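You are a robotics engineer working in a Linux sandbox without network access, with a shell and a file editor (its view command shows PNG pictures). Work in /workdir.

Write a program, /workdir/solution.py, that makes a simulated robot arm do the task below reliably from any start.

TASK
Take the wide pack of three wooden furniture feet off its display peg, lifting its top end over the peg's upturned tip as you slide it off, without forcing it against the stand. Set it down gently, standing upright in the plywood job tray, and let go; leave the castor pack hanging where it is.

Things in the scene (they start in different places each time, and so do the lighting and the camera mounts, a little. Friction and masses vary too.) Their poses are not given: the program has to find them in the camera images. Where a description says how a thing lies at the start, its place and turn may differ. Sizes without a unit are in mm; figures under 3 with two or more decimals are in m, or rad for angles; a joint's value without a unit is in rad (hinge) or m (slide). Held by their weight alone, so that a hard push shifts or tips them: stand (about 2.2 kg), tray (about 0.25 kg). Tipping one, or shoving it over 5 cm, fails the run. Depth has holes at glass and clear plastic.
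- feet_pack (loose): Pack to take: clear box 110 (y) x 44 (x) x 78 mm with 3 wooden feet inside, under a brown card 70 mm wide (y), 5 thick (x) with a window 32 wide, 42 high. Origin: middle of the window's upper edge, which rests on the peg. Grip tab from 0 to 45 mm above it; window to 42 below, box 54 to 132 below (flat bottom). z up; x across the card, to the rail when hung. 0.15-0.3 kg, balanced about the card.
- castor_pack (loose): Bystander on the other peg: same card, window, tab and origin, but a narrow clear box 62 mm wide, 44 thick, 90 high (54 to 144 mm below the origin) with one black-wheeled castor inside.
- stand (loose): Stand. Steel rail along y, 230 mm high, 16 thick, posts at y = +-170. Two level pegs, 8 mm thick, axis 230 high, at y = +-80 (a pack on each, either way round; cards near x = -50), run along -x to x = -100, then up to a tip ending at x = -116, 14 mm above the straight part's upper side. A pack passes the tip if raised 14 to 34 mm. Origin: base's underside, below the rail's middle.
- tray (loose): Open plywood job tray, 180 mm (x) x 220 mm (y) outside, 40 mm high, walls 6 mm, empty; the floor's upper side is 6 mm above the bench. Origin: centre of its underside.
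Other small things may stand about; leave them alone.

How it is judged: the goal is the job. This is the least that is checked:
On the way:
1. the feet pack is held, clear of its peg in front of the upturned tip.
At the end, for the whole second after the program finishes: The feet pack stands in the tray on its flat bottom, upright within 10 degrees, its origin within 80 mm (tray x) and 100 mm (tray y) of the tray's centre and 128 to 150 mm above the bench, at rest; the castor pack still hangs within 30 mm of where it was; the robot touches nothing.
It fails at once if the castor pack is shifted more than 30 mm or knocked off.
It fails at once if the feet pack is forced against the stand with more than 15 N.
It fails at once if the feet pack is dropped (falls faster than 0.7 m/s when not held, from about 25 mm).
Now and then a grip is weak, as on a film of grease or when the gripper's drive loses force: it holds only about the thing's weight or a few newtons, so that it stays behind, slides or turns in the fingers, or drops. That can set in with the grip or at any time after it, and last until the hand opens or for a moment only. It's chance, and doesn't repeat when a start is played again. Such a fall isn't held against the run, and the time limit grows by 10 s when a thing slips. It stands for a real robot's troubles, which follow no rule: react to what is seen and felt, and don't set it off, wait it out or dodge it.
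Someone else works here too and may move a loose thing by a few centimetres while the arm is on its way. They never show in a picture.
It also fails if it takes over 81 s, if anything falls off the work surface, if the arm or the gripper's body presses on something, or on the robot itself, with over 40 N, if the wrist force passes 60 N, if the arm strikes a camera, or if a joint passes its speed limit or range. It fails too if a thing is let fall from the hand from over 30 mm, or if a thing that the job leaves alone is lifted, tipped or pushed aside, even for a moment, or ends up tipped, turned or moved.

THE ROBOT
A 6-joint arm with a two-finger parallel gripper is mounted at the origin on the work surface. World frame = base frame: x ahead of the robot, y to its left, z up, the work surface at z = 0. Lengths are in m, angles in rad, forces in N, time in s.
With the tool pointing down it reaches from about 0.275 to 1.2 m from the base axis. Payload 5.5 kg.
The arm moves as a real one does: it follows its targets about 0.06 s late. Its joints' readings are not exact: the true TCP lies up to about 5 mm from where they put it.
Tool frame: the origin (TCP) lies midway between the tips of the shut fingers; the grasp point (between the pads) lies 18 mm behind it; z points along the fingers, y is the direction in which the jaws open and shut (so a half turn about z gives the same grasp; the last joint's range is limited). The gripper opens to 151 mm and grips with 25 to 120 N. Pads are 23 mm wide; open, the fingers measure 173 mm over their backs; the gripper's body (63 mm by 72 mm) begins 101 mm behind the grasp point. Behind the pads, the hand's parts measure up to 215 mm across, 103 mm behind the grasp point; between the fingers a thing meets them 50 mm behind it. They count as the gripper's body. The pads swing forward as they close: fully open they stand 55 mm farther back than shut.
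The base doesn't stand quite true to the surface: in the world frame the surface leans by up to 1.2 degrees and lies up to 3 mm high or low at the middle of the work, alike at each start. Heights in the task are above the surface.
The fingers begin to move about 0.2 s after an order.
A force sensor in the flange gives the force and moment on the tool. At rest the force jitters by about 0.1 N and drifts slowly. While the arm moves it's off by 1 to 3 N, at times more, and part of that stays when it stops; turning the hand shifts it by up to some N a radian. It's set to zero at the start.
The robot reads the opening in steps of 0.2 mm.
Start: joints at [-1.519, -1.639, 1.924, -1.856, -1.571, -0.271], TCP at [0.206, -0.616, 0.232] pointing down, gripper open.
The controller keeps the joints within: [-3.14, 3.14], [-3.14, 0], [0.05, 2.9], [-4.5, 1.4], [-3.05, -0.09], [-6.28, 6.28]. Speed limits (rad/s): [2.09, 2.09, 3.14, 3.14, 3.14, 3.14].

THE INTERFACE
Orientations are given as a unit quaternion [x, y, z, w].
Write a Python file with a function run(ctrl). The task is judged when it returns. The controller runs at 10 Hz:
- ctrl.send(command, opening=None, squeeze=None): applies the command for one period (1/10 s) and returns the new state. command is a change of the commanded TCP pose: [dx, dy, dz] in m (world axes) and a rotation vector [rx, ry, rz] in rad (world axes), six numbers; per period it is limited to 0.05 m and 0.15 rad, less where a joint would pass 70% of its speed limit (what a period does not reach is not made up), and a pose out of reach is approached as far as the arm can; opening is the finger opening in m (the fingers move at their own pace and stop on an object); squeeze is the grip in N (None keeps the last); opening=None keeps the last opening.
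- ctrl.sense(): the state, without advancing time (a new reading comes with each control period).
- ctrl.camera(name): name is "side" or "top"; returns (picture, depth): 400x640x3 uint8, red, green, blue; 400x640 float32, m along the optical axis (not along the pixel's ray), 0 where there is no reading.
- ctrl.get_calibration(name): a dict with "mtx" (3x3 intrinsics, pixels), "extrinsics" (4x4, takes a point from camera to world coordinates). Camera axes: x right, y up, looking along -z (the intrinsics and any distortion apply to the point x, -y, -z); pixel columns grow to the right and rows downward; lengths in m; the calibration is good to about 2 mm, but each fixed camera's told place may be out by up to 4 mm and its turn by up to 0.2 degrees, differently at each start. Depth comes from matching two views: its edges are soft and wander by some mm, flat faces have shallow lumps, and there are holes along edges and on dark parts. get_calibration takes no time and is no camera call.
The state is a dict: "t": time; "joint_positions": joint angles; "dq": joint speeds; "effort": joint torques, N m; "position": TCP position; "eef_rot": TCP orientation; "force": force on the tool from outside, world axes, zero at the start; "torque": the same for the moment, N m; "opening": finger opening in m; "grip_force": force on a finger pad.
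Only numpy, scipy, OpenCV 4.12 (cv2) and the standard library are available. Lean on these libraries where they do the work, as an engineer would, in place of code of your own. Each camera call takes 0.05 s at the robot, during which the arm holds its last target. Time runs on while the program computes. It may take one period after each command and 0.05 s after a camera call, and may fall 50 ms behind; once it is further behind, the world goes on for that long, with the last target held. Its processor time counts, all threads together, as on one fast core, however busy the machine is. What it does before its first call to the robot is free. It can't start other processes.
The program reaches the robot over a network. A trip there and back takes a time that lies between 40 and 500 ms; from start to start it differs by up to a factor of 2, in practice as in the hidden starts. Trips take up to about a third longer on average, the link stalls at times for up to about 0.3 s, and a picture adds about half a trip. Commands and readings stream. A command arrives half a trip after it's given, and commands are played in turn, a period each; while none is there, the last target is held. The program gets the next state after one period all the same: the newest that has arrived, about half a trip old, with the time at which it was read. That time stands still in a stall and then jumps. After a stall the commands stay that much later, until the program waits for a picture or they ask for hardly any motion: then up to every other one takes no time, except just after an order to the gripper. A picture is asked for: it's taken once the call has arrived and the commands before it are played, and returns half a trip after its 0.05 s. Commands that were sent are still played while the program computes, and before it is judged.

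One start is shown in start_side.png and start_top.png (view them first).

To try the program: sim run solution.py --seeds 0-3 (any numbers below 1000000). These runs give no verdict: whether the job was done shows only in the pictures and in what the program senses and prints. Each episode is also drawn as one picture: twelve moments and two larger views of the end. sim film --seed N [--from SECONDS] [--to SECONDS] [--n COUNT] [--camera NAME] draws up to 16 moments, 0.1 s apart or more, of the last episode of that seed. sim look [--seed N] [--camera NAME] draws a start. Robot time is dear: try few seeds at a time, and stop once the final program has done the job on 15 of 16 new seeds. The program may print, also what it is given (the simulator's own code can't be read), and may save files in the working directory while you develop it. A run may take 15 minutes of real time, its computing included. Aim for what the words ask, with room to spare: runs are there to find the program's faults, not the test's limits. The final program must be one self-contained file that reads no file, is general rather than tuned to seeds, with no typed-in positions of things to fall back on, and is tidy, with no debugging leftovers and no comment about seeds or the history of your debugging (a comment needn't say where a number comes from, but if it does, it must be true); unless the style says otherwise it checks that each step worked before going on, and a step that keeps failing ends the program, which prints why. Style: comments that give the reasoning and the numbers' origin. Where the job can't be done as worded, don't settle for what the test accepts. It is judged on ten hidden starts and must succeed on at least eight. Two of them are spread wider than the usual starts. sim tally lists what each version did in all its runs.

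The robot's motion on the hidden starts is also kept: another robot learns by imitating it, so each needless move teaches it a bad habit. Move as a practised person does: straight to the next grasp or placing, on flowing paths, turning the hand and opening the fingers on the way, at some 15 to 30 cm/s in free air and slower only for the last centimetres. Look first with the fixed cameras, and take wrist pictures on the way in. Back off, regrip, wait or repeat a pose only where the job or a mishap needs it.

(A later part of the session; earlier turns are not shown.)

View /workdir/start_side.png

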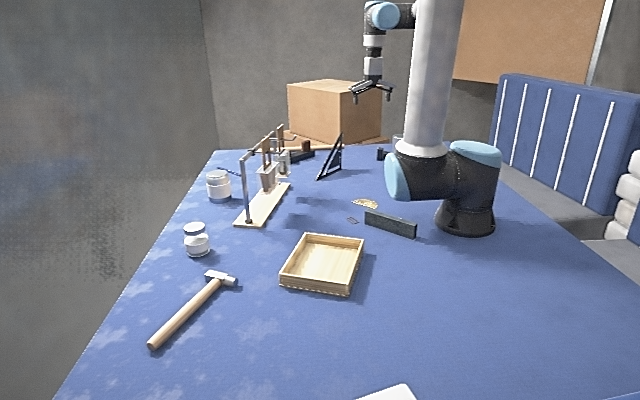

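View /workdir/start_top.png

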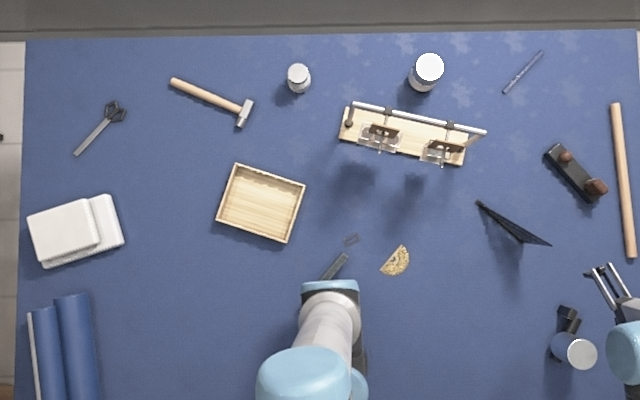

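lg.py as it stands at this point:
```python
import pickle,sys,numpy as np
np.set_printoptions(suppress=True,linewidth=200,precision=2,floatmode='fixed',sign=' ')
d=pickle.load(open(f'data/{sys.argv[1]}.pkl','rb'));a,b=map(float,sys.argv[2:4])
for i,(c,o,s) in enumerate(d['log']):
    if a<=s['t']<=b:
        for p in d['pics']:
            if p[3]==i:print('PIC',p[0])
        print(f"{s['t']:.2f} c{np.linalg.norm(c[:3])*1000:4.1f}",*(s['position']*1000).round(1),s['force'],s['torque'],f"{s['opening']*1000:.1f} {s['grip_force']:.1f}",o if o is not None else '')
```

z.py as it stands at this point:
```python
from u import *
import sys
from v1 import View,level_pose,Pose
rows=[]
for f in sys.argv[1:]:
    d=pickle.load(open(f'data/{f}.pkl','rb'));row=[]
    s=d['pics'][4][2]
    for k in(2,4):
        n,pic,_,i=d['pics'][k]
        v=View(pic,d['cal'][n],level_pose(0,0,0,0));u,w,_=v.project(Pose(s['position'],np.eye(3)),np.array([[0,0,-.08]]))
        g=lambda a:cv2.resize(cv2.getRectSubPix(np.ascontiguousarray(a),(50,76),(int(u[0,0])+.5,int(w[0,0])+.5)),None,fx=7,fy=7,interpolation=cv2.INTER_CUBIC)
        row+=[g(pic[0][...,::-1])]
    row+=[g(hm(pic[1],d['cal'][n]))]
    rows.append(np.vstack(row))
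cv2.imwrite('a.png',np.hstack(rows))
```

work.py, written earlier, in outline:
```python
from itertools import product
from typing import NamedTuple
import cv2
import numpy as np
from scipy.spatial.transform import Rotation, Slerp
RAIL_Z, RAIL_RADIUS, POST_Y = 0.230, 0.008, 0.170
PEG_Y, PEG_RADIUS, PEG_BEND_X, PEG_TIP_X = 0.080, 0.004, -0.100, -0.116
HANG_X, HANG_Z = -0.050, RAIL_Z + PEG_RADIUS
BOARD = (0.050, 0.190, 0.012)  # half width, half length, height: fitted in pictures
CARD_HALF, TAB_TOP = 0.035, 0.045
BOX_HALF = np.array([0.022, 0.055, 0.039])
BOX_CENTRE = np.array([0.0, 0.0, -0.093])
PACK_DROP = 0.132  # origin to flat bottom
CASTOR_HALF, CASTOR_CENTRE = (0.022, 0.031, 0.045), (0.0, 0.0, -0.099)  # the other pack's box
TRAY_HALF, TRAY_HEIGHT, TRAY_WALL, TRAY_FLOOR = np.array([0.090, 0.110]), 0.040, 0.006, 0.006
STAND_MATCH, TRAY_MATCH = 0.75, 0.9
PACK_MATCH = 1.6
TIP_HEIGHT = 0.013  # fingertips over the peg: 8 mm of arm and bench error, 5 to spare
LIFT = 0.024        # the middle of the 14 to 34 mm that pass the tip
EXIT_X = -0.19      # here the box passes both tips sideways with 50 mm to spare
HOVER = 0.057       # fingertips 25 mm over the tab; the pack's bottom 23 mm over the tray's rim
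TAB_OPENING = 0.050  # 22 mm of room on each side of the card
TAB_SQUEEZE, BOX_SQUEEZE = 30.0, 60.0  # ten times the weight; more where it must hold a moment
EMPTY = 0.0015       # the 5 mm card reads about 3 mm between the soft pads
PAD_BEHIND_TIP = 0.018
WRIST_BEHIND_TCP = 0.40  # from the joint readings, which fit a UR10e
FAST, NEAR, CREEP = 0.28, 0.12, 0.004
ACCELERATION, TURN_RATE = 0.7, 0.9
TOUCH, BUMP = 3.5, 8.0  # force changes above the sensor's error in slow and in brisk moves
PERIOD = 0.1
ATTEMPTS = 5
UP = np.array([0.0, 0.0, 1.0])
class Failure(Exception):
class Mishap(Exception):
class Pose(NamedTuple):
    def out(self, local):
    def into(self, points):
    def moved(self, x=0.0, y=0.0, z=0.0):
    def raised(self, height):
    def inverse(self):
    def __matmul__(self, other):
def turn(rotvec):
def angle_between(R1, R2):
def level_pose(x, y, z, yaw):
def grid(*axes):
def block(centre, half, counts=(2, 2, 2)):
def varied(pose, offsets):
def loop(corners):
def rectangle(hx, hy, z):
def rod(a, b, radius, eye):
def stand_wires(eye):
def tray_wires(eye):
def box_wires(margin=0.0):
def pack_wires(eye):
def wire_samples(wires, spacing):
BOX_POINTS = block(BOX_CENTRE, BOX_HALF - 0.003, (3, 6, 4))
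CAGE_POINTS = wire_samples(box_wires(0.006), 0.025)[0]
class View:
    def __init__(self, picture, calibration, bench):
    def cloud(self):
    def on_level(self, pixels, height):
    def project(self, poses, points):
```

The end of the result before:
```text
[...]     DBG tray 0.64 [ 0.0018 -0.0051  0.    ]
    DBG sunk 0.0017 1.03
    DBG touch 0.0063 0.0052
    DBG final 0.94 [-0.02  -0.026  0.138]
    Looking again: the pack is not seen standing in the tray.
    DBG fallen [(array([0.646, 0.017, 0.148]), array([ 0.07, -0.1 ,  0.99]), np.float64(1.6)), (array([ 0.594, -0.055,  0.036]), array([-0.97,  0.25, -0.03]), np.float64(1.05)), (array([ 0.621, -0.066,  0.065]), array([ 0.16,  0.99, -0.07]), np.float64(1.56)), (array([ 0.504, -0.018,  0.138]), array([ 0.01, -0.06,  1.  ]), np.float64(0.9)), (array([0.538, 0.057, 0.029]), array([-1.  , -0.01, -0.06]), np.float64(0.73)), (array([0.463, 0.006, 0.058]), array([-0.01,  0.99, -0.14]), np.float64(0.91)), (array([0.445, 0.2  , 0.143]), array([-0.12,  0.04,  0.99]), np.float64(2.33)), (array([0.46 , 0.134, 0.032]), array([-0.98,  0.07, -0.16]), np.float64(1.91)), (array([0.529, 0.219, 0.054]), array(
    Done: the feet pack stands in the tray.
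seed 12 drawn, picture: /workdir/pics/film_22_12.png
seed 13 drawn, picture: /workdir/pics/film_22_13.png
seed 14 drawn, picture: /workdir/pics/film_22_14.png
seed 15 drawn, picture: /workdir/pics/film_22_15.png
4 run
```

```bash
cd /workdir; python3 lg.py d12 4.3 8; sed -i "s/\['pics'\]\[4\]/['pics'][3]/; s/in(2,4)/in(2,3)/" z.py; python3 z.py d12 d13 r10 r7 r11
```

View /workdir/a.png

View /workdir/pics/film_22_14.png

View /workdir/pics/film_22_15.png

```text
4.39 c 8.9 506.0 -222.2 280.7 [-0.34  1.77 -0.52] [-0.04 -0.01  0.02] 49.9 0.0 
4.48 c 3.0 506.0 -222.2 271.2 [-0.96  1.08  0.16] [-0.07 -0.03  0.04] 49.9 0.0 
4.58 c 0.0 505.9 -222.1 261.0 [-0.68  0.50  0.60] [-0.07 -0.09  0.01] 49.9 0.0 
4.68 c 0.0 505.8 -222.1 250.6 [-0.35  1.24 -0.29] [-0.10 -0.11  0.02] 47.3 0.0 
4.78 c 0.0 505.6 -221.9 245.8 [-0.05  1.42 -0.43] [-0.09 -0.07  0.03] 31.7 0.0 
4.88 c 0.0 505.7 -221.9 245.1 [-1.30  0.12  0.11] [-0.03 -0.08 -0.01] 16.9 0.0 
4.98 c 0.0 505.8 -222.1 245.4 [ 1.01  2.01  1.53] [ 0.62 -0.87 -0.00] 3.5 30.2 
5.08 c 3.0 505.8 -222.2 245.4 [-1.21 -0.05  1.22] [-0.20  0.03 -0.00] 3.5 30.3 
5.18 c 9.0 505.9 -222.2 245.5 [-1.27 -0.01  1.31] [-0.21  0.03 -0.00] 3.5 30.3 
5.28 c 9.0 505.9 -222.2 245.5 [-1.00 -0.10  1.28] [-0.24 -0.01 -0.01] 3.5 30.2 
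5.38 c 3.0 505.7 -221.9 246.8 [-1.01  0.68 -2.20] [ 0.02 -0.03 -0.00] 3.5 29.7 
PIC side
5.96 c 1.6 505.9 -222.0 269.1 [-1.14  0.92 -2.26] [-0.03 -0.04  0.01] 3.5 29.8 
6.04 c 3.9 505.9 -222.1 269.1 [-1.06  0.90 -2.13] [-0.04 -0.04  0.01] 3.5 29.8 
6.15 c 1.6 505.9 -222.0 269.1 [-1.03  0.48 -1.51] [-0.03 -0.03  0.01] 3.5 29.8 
6.25 c 0.0 505.9 -222.1 267.9 [-1.52  0.70 -1.82] [ 0.02 -0.01 -0.01] 3.5 29.7 0.05
6.35 c 0.0 505.9 -222.1 264.8 [-0.36  0.45 -2.26] [-0.05 -0.08  0.01] 3.5 29.7 
6.46 c 0.0 505.8 -222.0 262.4 [ 0.21  0.42 -2.44] [-0.03 -0.03  0.02] 3.5 29.7 
6.55 c 0.0 505.8 -222.0 262.0 [-0.77  0.52 -1.63] [-0.04 -0.05  0.00] 3.5 29.7 
6.65 c 0.0 505.8 -222.0 262.1 [-0.48  0.27  0.13] [-0.03 -0.09  0.01] 6.1 0.0 
6.75 c 0.0 505.9 -222.1 262.3 [-0.38  0.42  0.77] [-0.05 -0.06  0.01] 21.9 0.0 
6.85 c 2.1 505.9 -222.1 262.3 [-0.60  0.57  0.77] [-0.04 -0.04  0.01] 38.0 0.0 
6.95 c 6.4 505.9 -222.1 262.3 [-0.18  0.57  0.54] [-0.05 -0.05  0.01] 49.9 0.0 0.0
7.06 c 6.4 505.9 -222.1 262.3 [-0.17  0.64  0.95] [-0.05 -0.04  0.02] 49.9 0.0 
7.15 c 2.1 506.0 -222.2 260.8 [-1.36  0.18  0.71] [ 0.00 -0.02 -0.00] 49.9 0.0 
7.25 c 0.0 506.0 -222.2 255.7 [-1.37  0.16  1.49] [-0.06 -0.07  0.01] 49.9 0.0 
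7.35 c 0.0 505.8 -222.1 249.1 [-0.06  0.36  0.55] [-0.07 -0.09 -0.00] 47.3 0.0 
7.44 c 0.0 505.7 -222.0 245.8 [-0.51 -0.10  0.68] [-0.05 -0.09 -0.00] 33.0 0.0 
7.55 c 0.0 505.7 -222.0 245.2 [-0.48  0.25  0.31] [-0.04 -0.07 -0.01] 15.6 0.0 
7.66 c 0.0 505.9 -222.1 245.4 [-1.17  1.12  2.24] [ 0.31  0.13 -0.02] 3.5 30.7 
7.75 c 3.0 505.9 -222.1 245.4 [-1.60  0.63  1.91] [ 0.15  0.09 -0.01] 3.5 30.7 
7.86 c 9.0 505.9 -222.1 245.4 [-1.32  0.56  1.91] [ 0.13  0.10 -0.02] 3.5 30.7 
7.95 c 9.0 505.8 -222.1 245.5 [-1.10  0.36  1.17] [ 0.05  0.01 -0.02] 3.5 30.6
```

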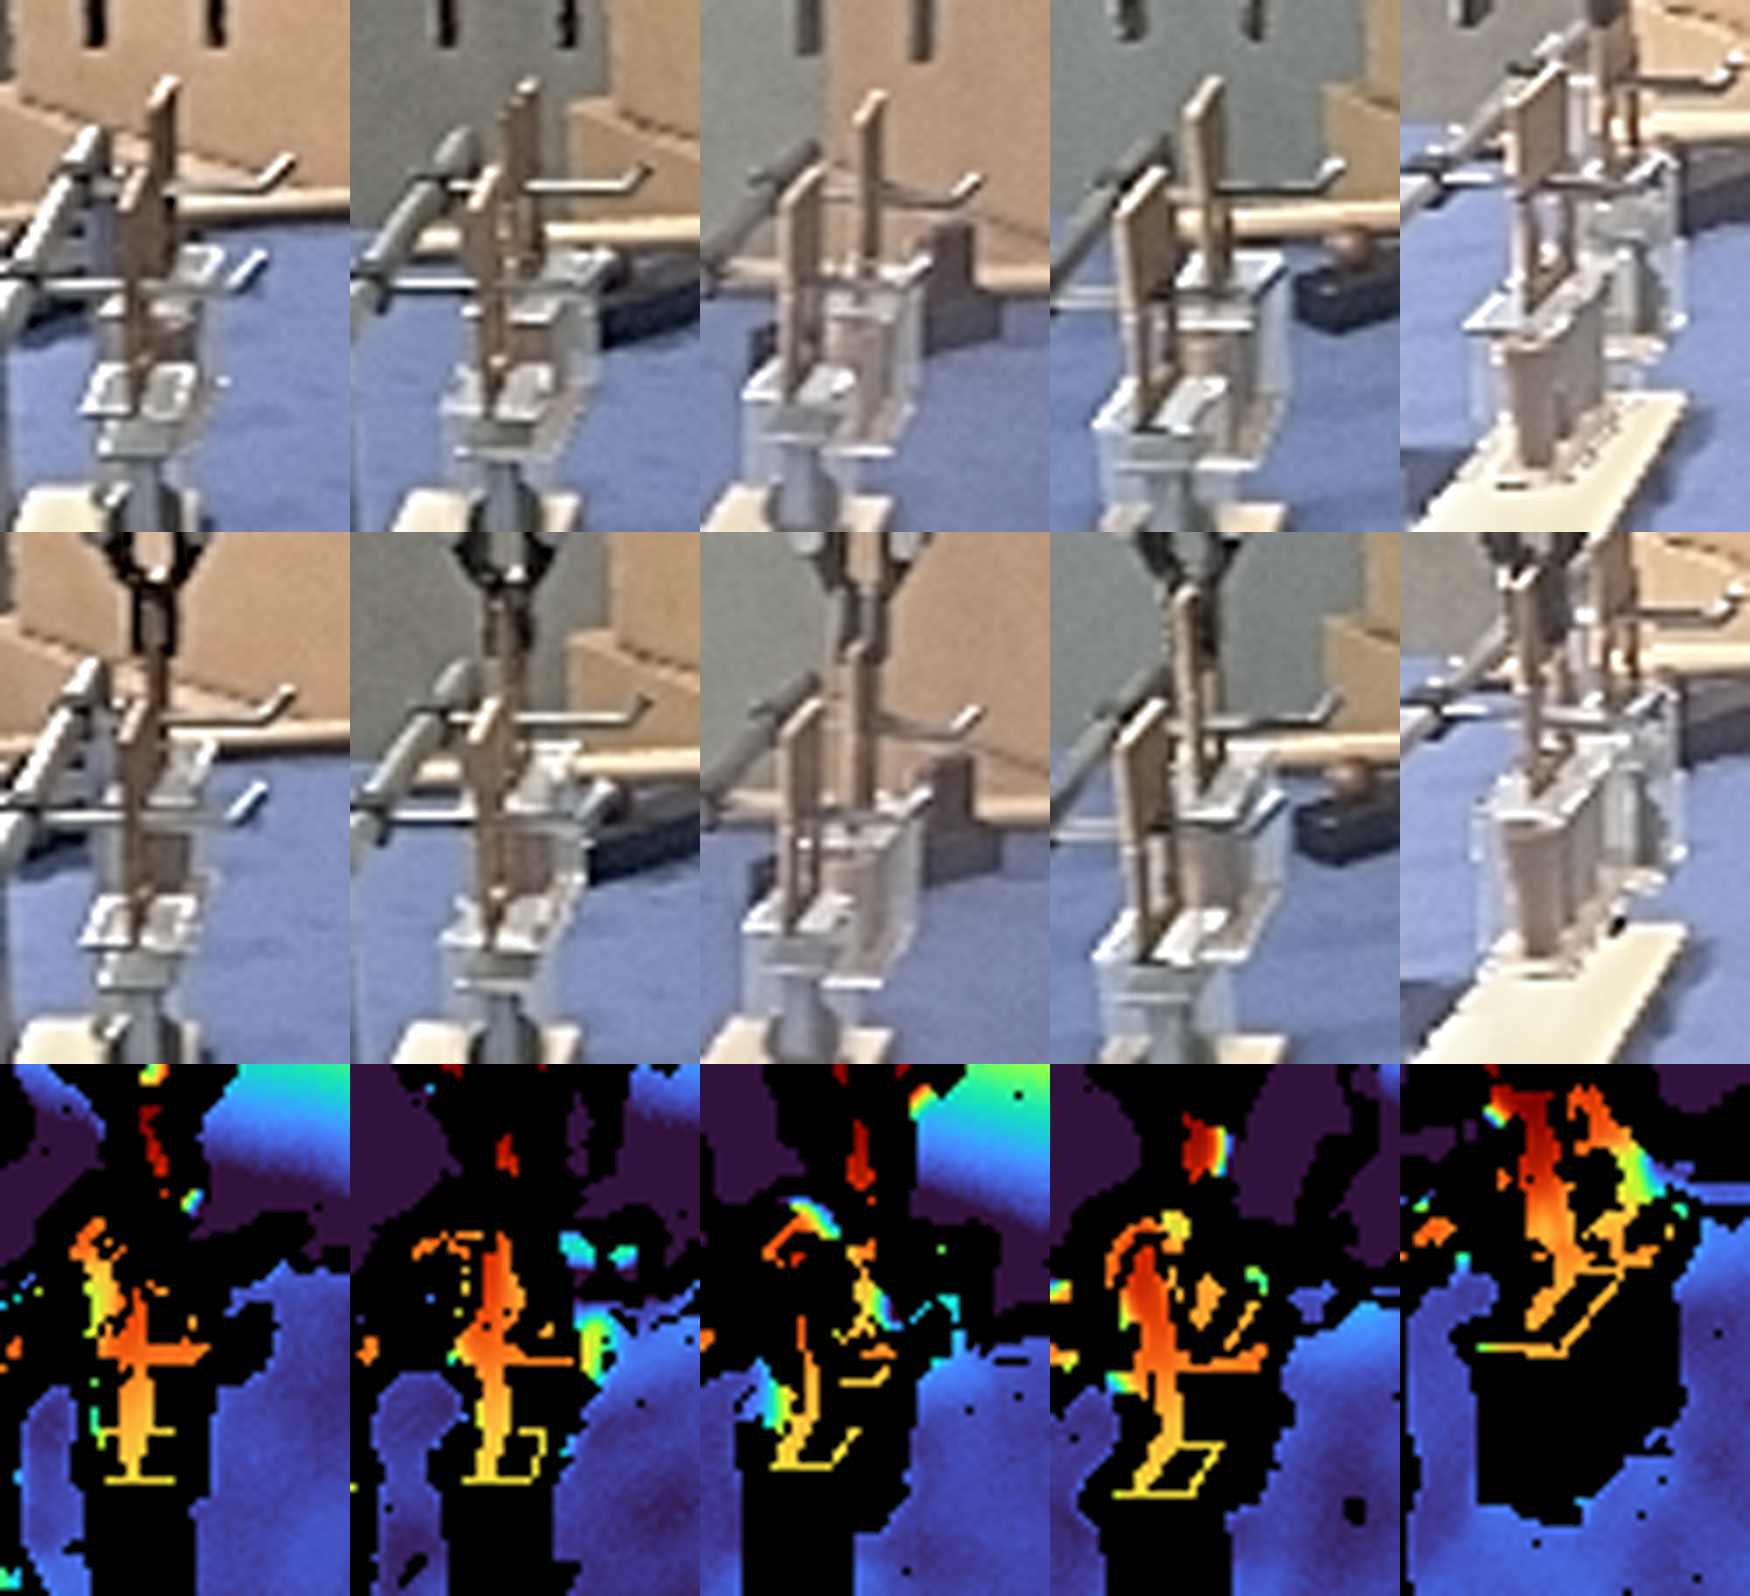

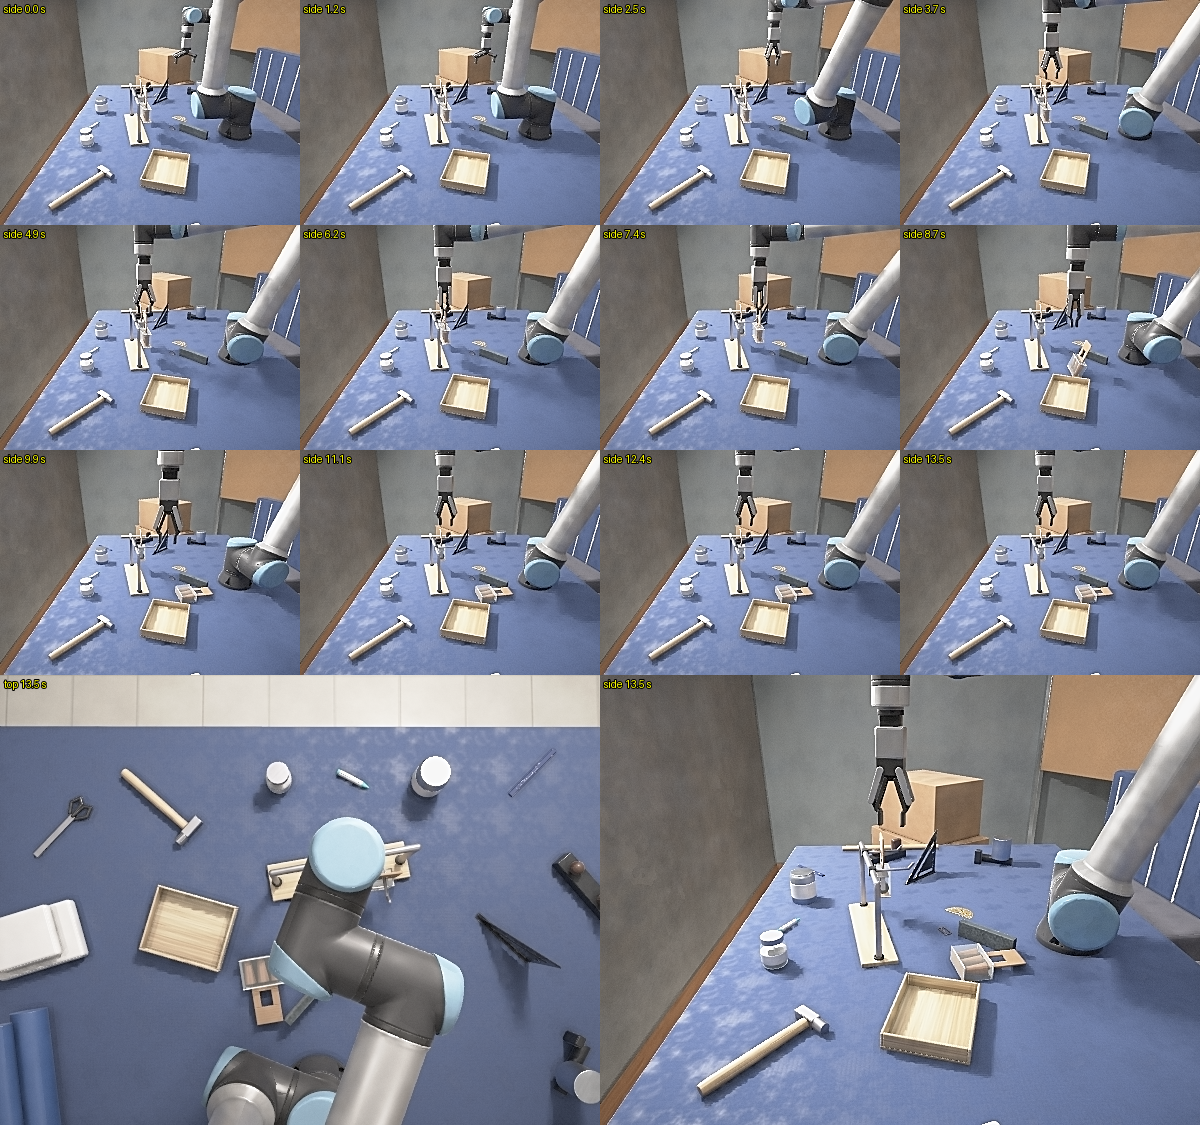

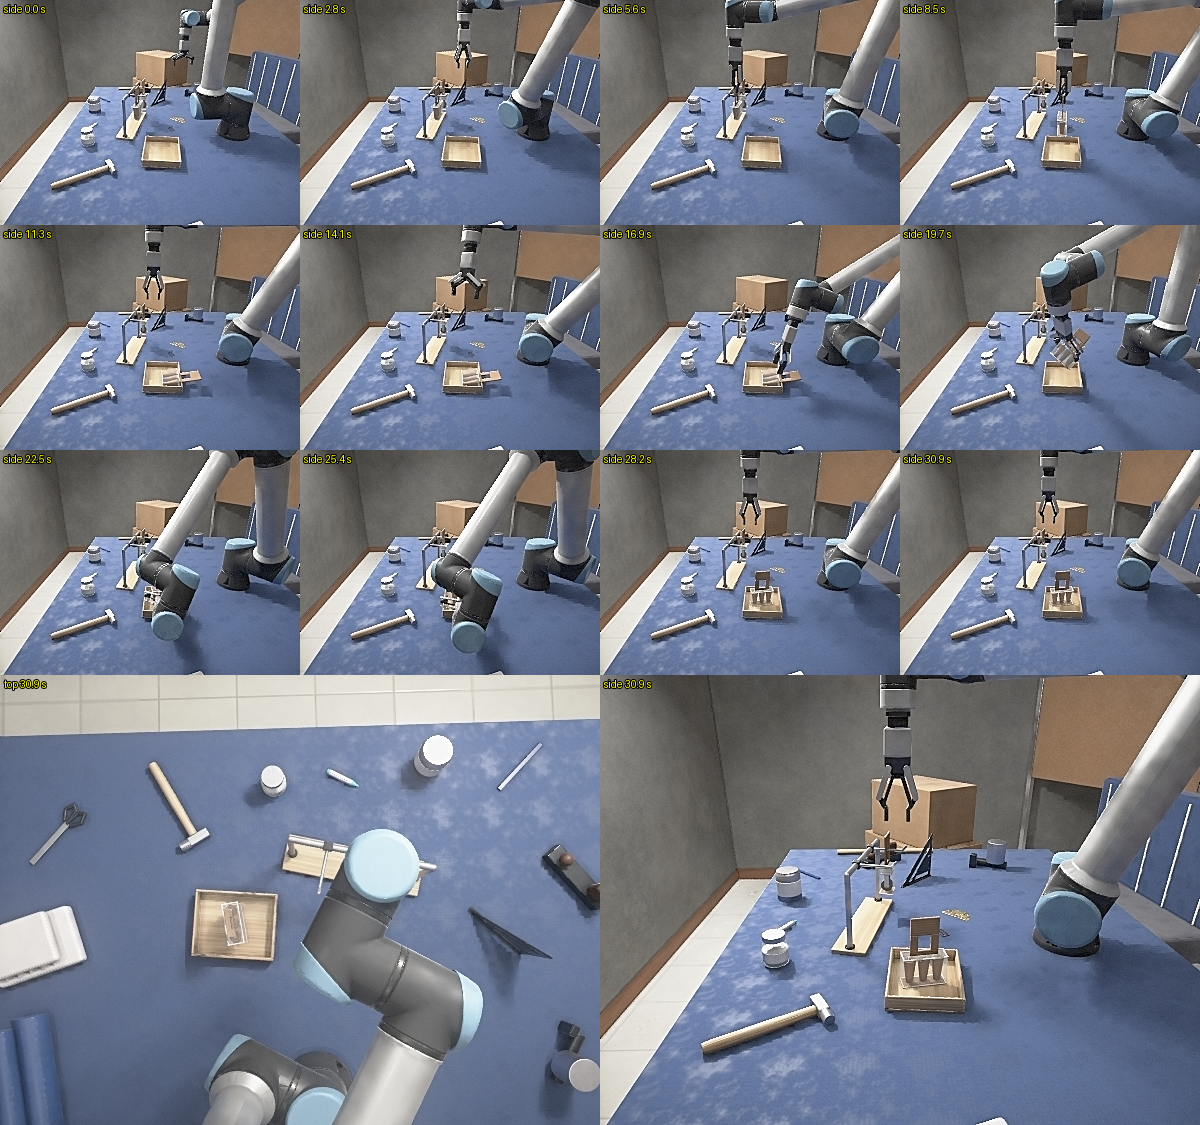

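```bash
cd /workdir; cat > t7.py <<'E'
import pickle,sys,work
from work import *
work.print=lambda *a:None
np.set_printoptions(suppress=True,precision=2,linewidth=220)
def im(v):return cv2.GaussianBlur(np.sqrt(v.rgb.astype(np.float32)),(0,0),.6)@np.float32([[1,1,1],[3,0,-3]]).T
PT=np.vstack([block((0,0,-.054),(.02,.053,0),(9,16,1)),block(BOX_CENTRE,(.011,.045,.036),(5,4,12))])
for f in sys.argv[1:]:
    d=pickle.load(open(f'data/{f}.pkl','rb'));cal=d['cal'];P=d['pics']
    bench=find_bench([View(p[1],cal[p[0]],level_pose(0,0,0,0)) for p in P[:2]])
    V=[View(p[1],cal[p[0]],bench) for p in P];top,side=V[:2]
    stand=find_stand(top,side);pack,castor=find_packs(top,side,stand)
    for k in range(2,len(P)):
        if P[k][0]!='side' or P[k][3]>=len(d['log']):continue
        s=d['log'][P[k][3]][2]
        if np.linalg.norm((s['position']-pack.p)[:2])>.03:continue
        if s['opening']>.02:a=k;continue
        offs=grid(np.linspace(-.01,.01,11),[0],np.arange(0,.027,.002),[0],[0],[-.07,0,.07]);ps=varied(pack,offs)
        m=unhidden(V[a],pack,stand,castor);A,B=im(V[a]),im(V[k]);v=V[a]
        w=v.sample(m,pack,PT)*v.sample(m,ps,PT)
        n=lambda x:np.minimum(np.linalg.norm(x,axis=-1),6)
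        g=n(v.sample(B,ps,PT)-v.sample(A,ps,PT))+n(v.sample(B,pack,PT)-v.sample(A,pack,PT))-2*n(v.sample(B,ps,PT)-v.sample(A,pack,PT))
        g=((g*w).sum(1)/w.sum(1)).reshape(11,-1,3).max((0,2))
        o=Likeness(V[a],pack,stand,castor).match(V[k],pack,stand,castor,offs).reshape(11,-1,3).max((0,2))
        print(f,k,'W %.1f %.1f'%(P[a][2]['force'][2]-P[k][2]['force'][2],d['log'][P[a][3]][2]['force'][2]-s['force'][2]),'g %.0f'%s['grip_force'],'vis %.2f'%w.mean(),'| old',o.argmax()*2,'%.2f'%(o[8:].max()-o[:8].max()),'| new',g.argmax()*2,g)
E
python3 t7.py r0 r1 r2 r3 r4 r5 r6 r7 r8 r9 r10 r11 d12 d13 d14 d15
```

```text
r0 4 W 2.9 3.0 g 40 vis 0.50 | old 24 0.11 | new 26 [0.05 0.35 0.74 1.09 1.38 1.53 1.61 1.72 1.86 2.08 2.41 2.57 2.72 2.93]
r1 4 W 2.6 2.2 g 40 vis 0.30 | old 18 0.01 | new 16 [0.   0.24 0.49 0.91 1.41 1.66 2.04 2.24 2.37 2.16 2.2  2.03 2.01 1.41]
r2 4 W 2.7 2.8 g 40 vis 0.49 | old 22 0.17 | new 24 [0.28 0.54 0.81 1.12 1.54 1.8  2.   2.16 2.45 2.66 2.96 3.21 3.23 3.23]
r3 4 W 2.7 2.9 g 40 vis 0.21 | old 24 0.13 | new 12 [ 0.11 -0.11  0.02  0.29  0.59  0.71  0.72  0.63  0.51  0.52  0.4   0.42  0.3  -0.06]
r4 3 W 2.1 2.2 g 30 vis 0.46 | old 26 0.15 | new 26 [0.24 0.41 0.64 0.98 1.25 1.53 1.84 1.93 2.   2.08 2.23 2.44 2.7  2.71]
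r5 3 W 1.9 2.0 g 30 vis 1.00 | old 24 0.23 | new 24 [0.26 0.54 0.8  1.06 1.37 1.61 2.   2.33 2.96 3.47 4.04 4.56 5.03 4.95]
r6 3 W 2.5 2.4 g 30 vis 1.00 | old 24 0.19 | new 24 [0.16 0.31 0.48 0.71 0.96 1.24 1.5  1.81 2.01 2.26 2.66 2.96 3.26 3.04]
r7 3 W 2.7 2.1 g 30 vis 0.29 | old 22 0.22 | new 24 [0.94 1.39 1.84 2.29 2.72 3.21 3.49 3.72 3.98 4.   4.   4.15 4.21 3.59]
r8 3 W 2.9 2.6 g 30 vis 0.98 | old 22 0.11 | new 24 [0.19 0.33 0.53 0.79 1.08 1.33 1.53 1.68 1.99 2.17 2.3  2.29 2.3  2.22]
r9 3 W 0.7 1.2 g 30 vis 1.00 | old 22 0.19 | new 22 [0.18 0.28 0.47 0.59 0.97 1.3  1.41 1.87 2.45 2.99 3.45 3.52 3.24 2.68]
r10 3 W 1.5 0.8 g 19 vis 0.29 | old 2 -0.25 | new 0 [ 0.8   0.62  0.35 -0.02 -0.54 -1.12 -1.47 -1.74 -1.84 -1.96 -2.15 -2.29 -2.49 -2.89]
r10 7 W 3.2 3.3 g 30 vis 0.29 | old 18 0.02 | new 22 [0.13 0.27 0.44 0.68 1.08 1.43 1.73 1.96 2.12 2.22 2.44 2.49 2.48 2.42]
r11 3 W 2.1 2.2 g 30 vis 1.00 | old 20 0.08 | new 24 [1.31 1.67 2.05 2.3  2.43 2.61 2.87 3.11 3.33 3.59 3.69 3.89 3.93 3.65]
d12 3 W 2.0 2.1 g 30 vis 0.14 | old 4 -0.06 | new 18 [1.54 2.06 2.29 2.47 2.71 3.07 3.64 4.13 5.02 5.38 5.22 4.91 4.31 4.05]
d12 4 W 2.3 2.3 g 30 vis 0.14 | old 4 -0.08 | new 18 [1.98 2.32 2.57 2.7  2.8  3.11 3.64 4.1  4.75 5.22 5.09 4.59 3.91 3.41]
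d12 5 W 2.3 2.1 g 30 vis 0.14 | old 2 -0.07 | new 20 [2.11 2.28 2.51 2.54 2.68 2.97 3.53 4.13 4.89 5.38 5.38 4.83 4.02 3.43]
d12 9 W 1.6 1.4 g 30 vis 0.14 | old 2 -0.19 | new 20 [ 0.   -0.09 -0.18  0.13  0.37  0.42  0.85  1.11  1.39  1.48  1.56  1.55  1.04  0.62]
d12 10 W 1.9 1.2 g 30 vis 0.14 | old 2 -0.20 | new 14 [ 0.05 -0.04 -0.14  0.23  0.65  0.89  1.09  1.24  1.19  1.01  0.93  0.98  0.82  0.47]
d12 11 W 2.8 2.1 g 30 vis 0.14 | old 2 -0.20 | new 20 [ 0.   -0.14 -0.23  0.11  0.42  0.61  1.07  1.23  1.3   1.34  1.54  1.51  1.05  0.46]
d12 15 W 2.0 1.5 g 30 vis 0.14 | old 2 -0.16 | new 24 [1.05 1.56 1.98 2.01 2.02 1.94 2.   2.25 2.6  2.74 2.87 3.05 3.16 2.68]
d12 16 W 1.7 1.5 g 30 vis 0.14 | old 2 -0.14 | new 24 [0.74 0.82 0.87 1.12 1.43 1.49 1.77 1.98 2.34 2.55 2.71 2.96 3.04 2.55]
d12 17 W 1.9 1.8 g 30 vis 0.14 | old 2 -0.15 | new 20 [0.73 1.08 1.55 1.82 1.85 1.86 1.94 2.14 2.46 2.69 2.81 2.78 2.76 2.21]
d12 21 W 2.2 2.5 g 30 vis 0.14 | old 2 -0.20 | new 24 [0.04 0.13 0.15 0.3  0.68 0.89 1.34 1.52 1.56 1.57 1.74 1.8  1.92 1.18]
d12 22 W 2.8 2.9 g 30 vis 0.14 | old 2 -0.20 | new 22 [ 0.   -0.04 -0.12  0.14  0.39  0.62  0.92  1.09  1.25  1.41  1.58  1.58  1.46  0.92]
d12 23 W 2.1 2.0 g 30 vis 0.14 | old 2 -0.18 | new 24 [0.   0.06 0.14 0.53 0.83 1.16 1.63 1.67 1.62 1.6  1.6  1.54 1.79 1.39]
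d12 27 W 2.0 1.6 g 30 vis 0.14 | old 2 -0.19 | new 16 [0.33 0.57 1.03 1.68 1.99 2.04 2.32 2.53 2.69 2.55 2.64 2.46 2.17 2.  ]
d12 28 W 2.0 2.5 g 30 vis 0.14 | old 2 -0.19 | new 20 [0.27 0.37 0.71 1.31 1.67 1.84 2.16 2.38 2.51 2.43 2.6  2.54 2.22 2.  ]
d12 29 W 2.1 2.2 g 30 vis 0.14 | old 2 -0.21 | new 16 [0.37 0.65 1.01 1.69 2.15 2.24 2.61 2.89 3.13 3.08 3.04 2.77 2.36 2.08]
d13 3 W 2.2 2.2 g 30 vis 0.17 | old 12 -0.01 | new 24 [0.97 1.41 2.14 3.24 3.66 3.46 3.34 3.03 2.97 3.17 3.34 3.36 4.17 4.14]
d14 3 W 2.1 2.4 g 30 vis 0.99 | old 22 0.16 | new 22 [0.13 0.35 0.67 0.94 1.19 1.62 1.83 2.03 2.44 2.77 3.44 3.89 3.74 3.36]
d15 3 W 2.0 2.2 g 30 vis 1.00 | old 20 0.10 | new 22 [0.31 0.6  0.94 1.05 1.38 1.82 2.21 2.68 2.99 3.21 3.92 4.13 3.8  3.22]
```

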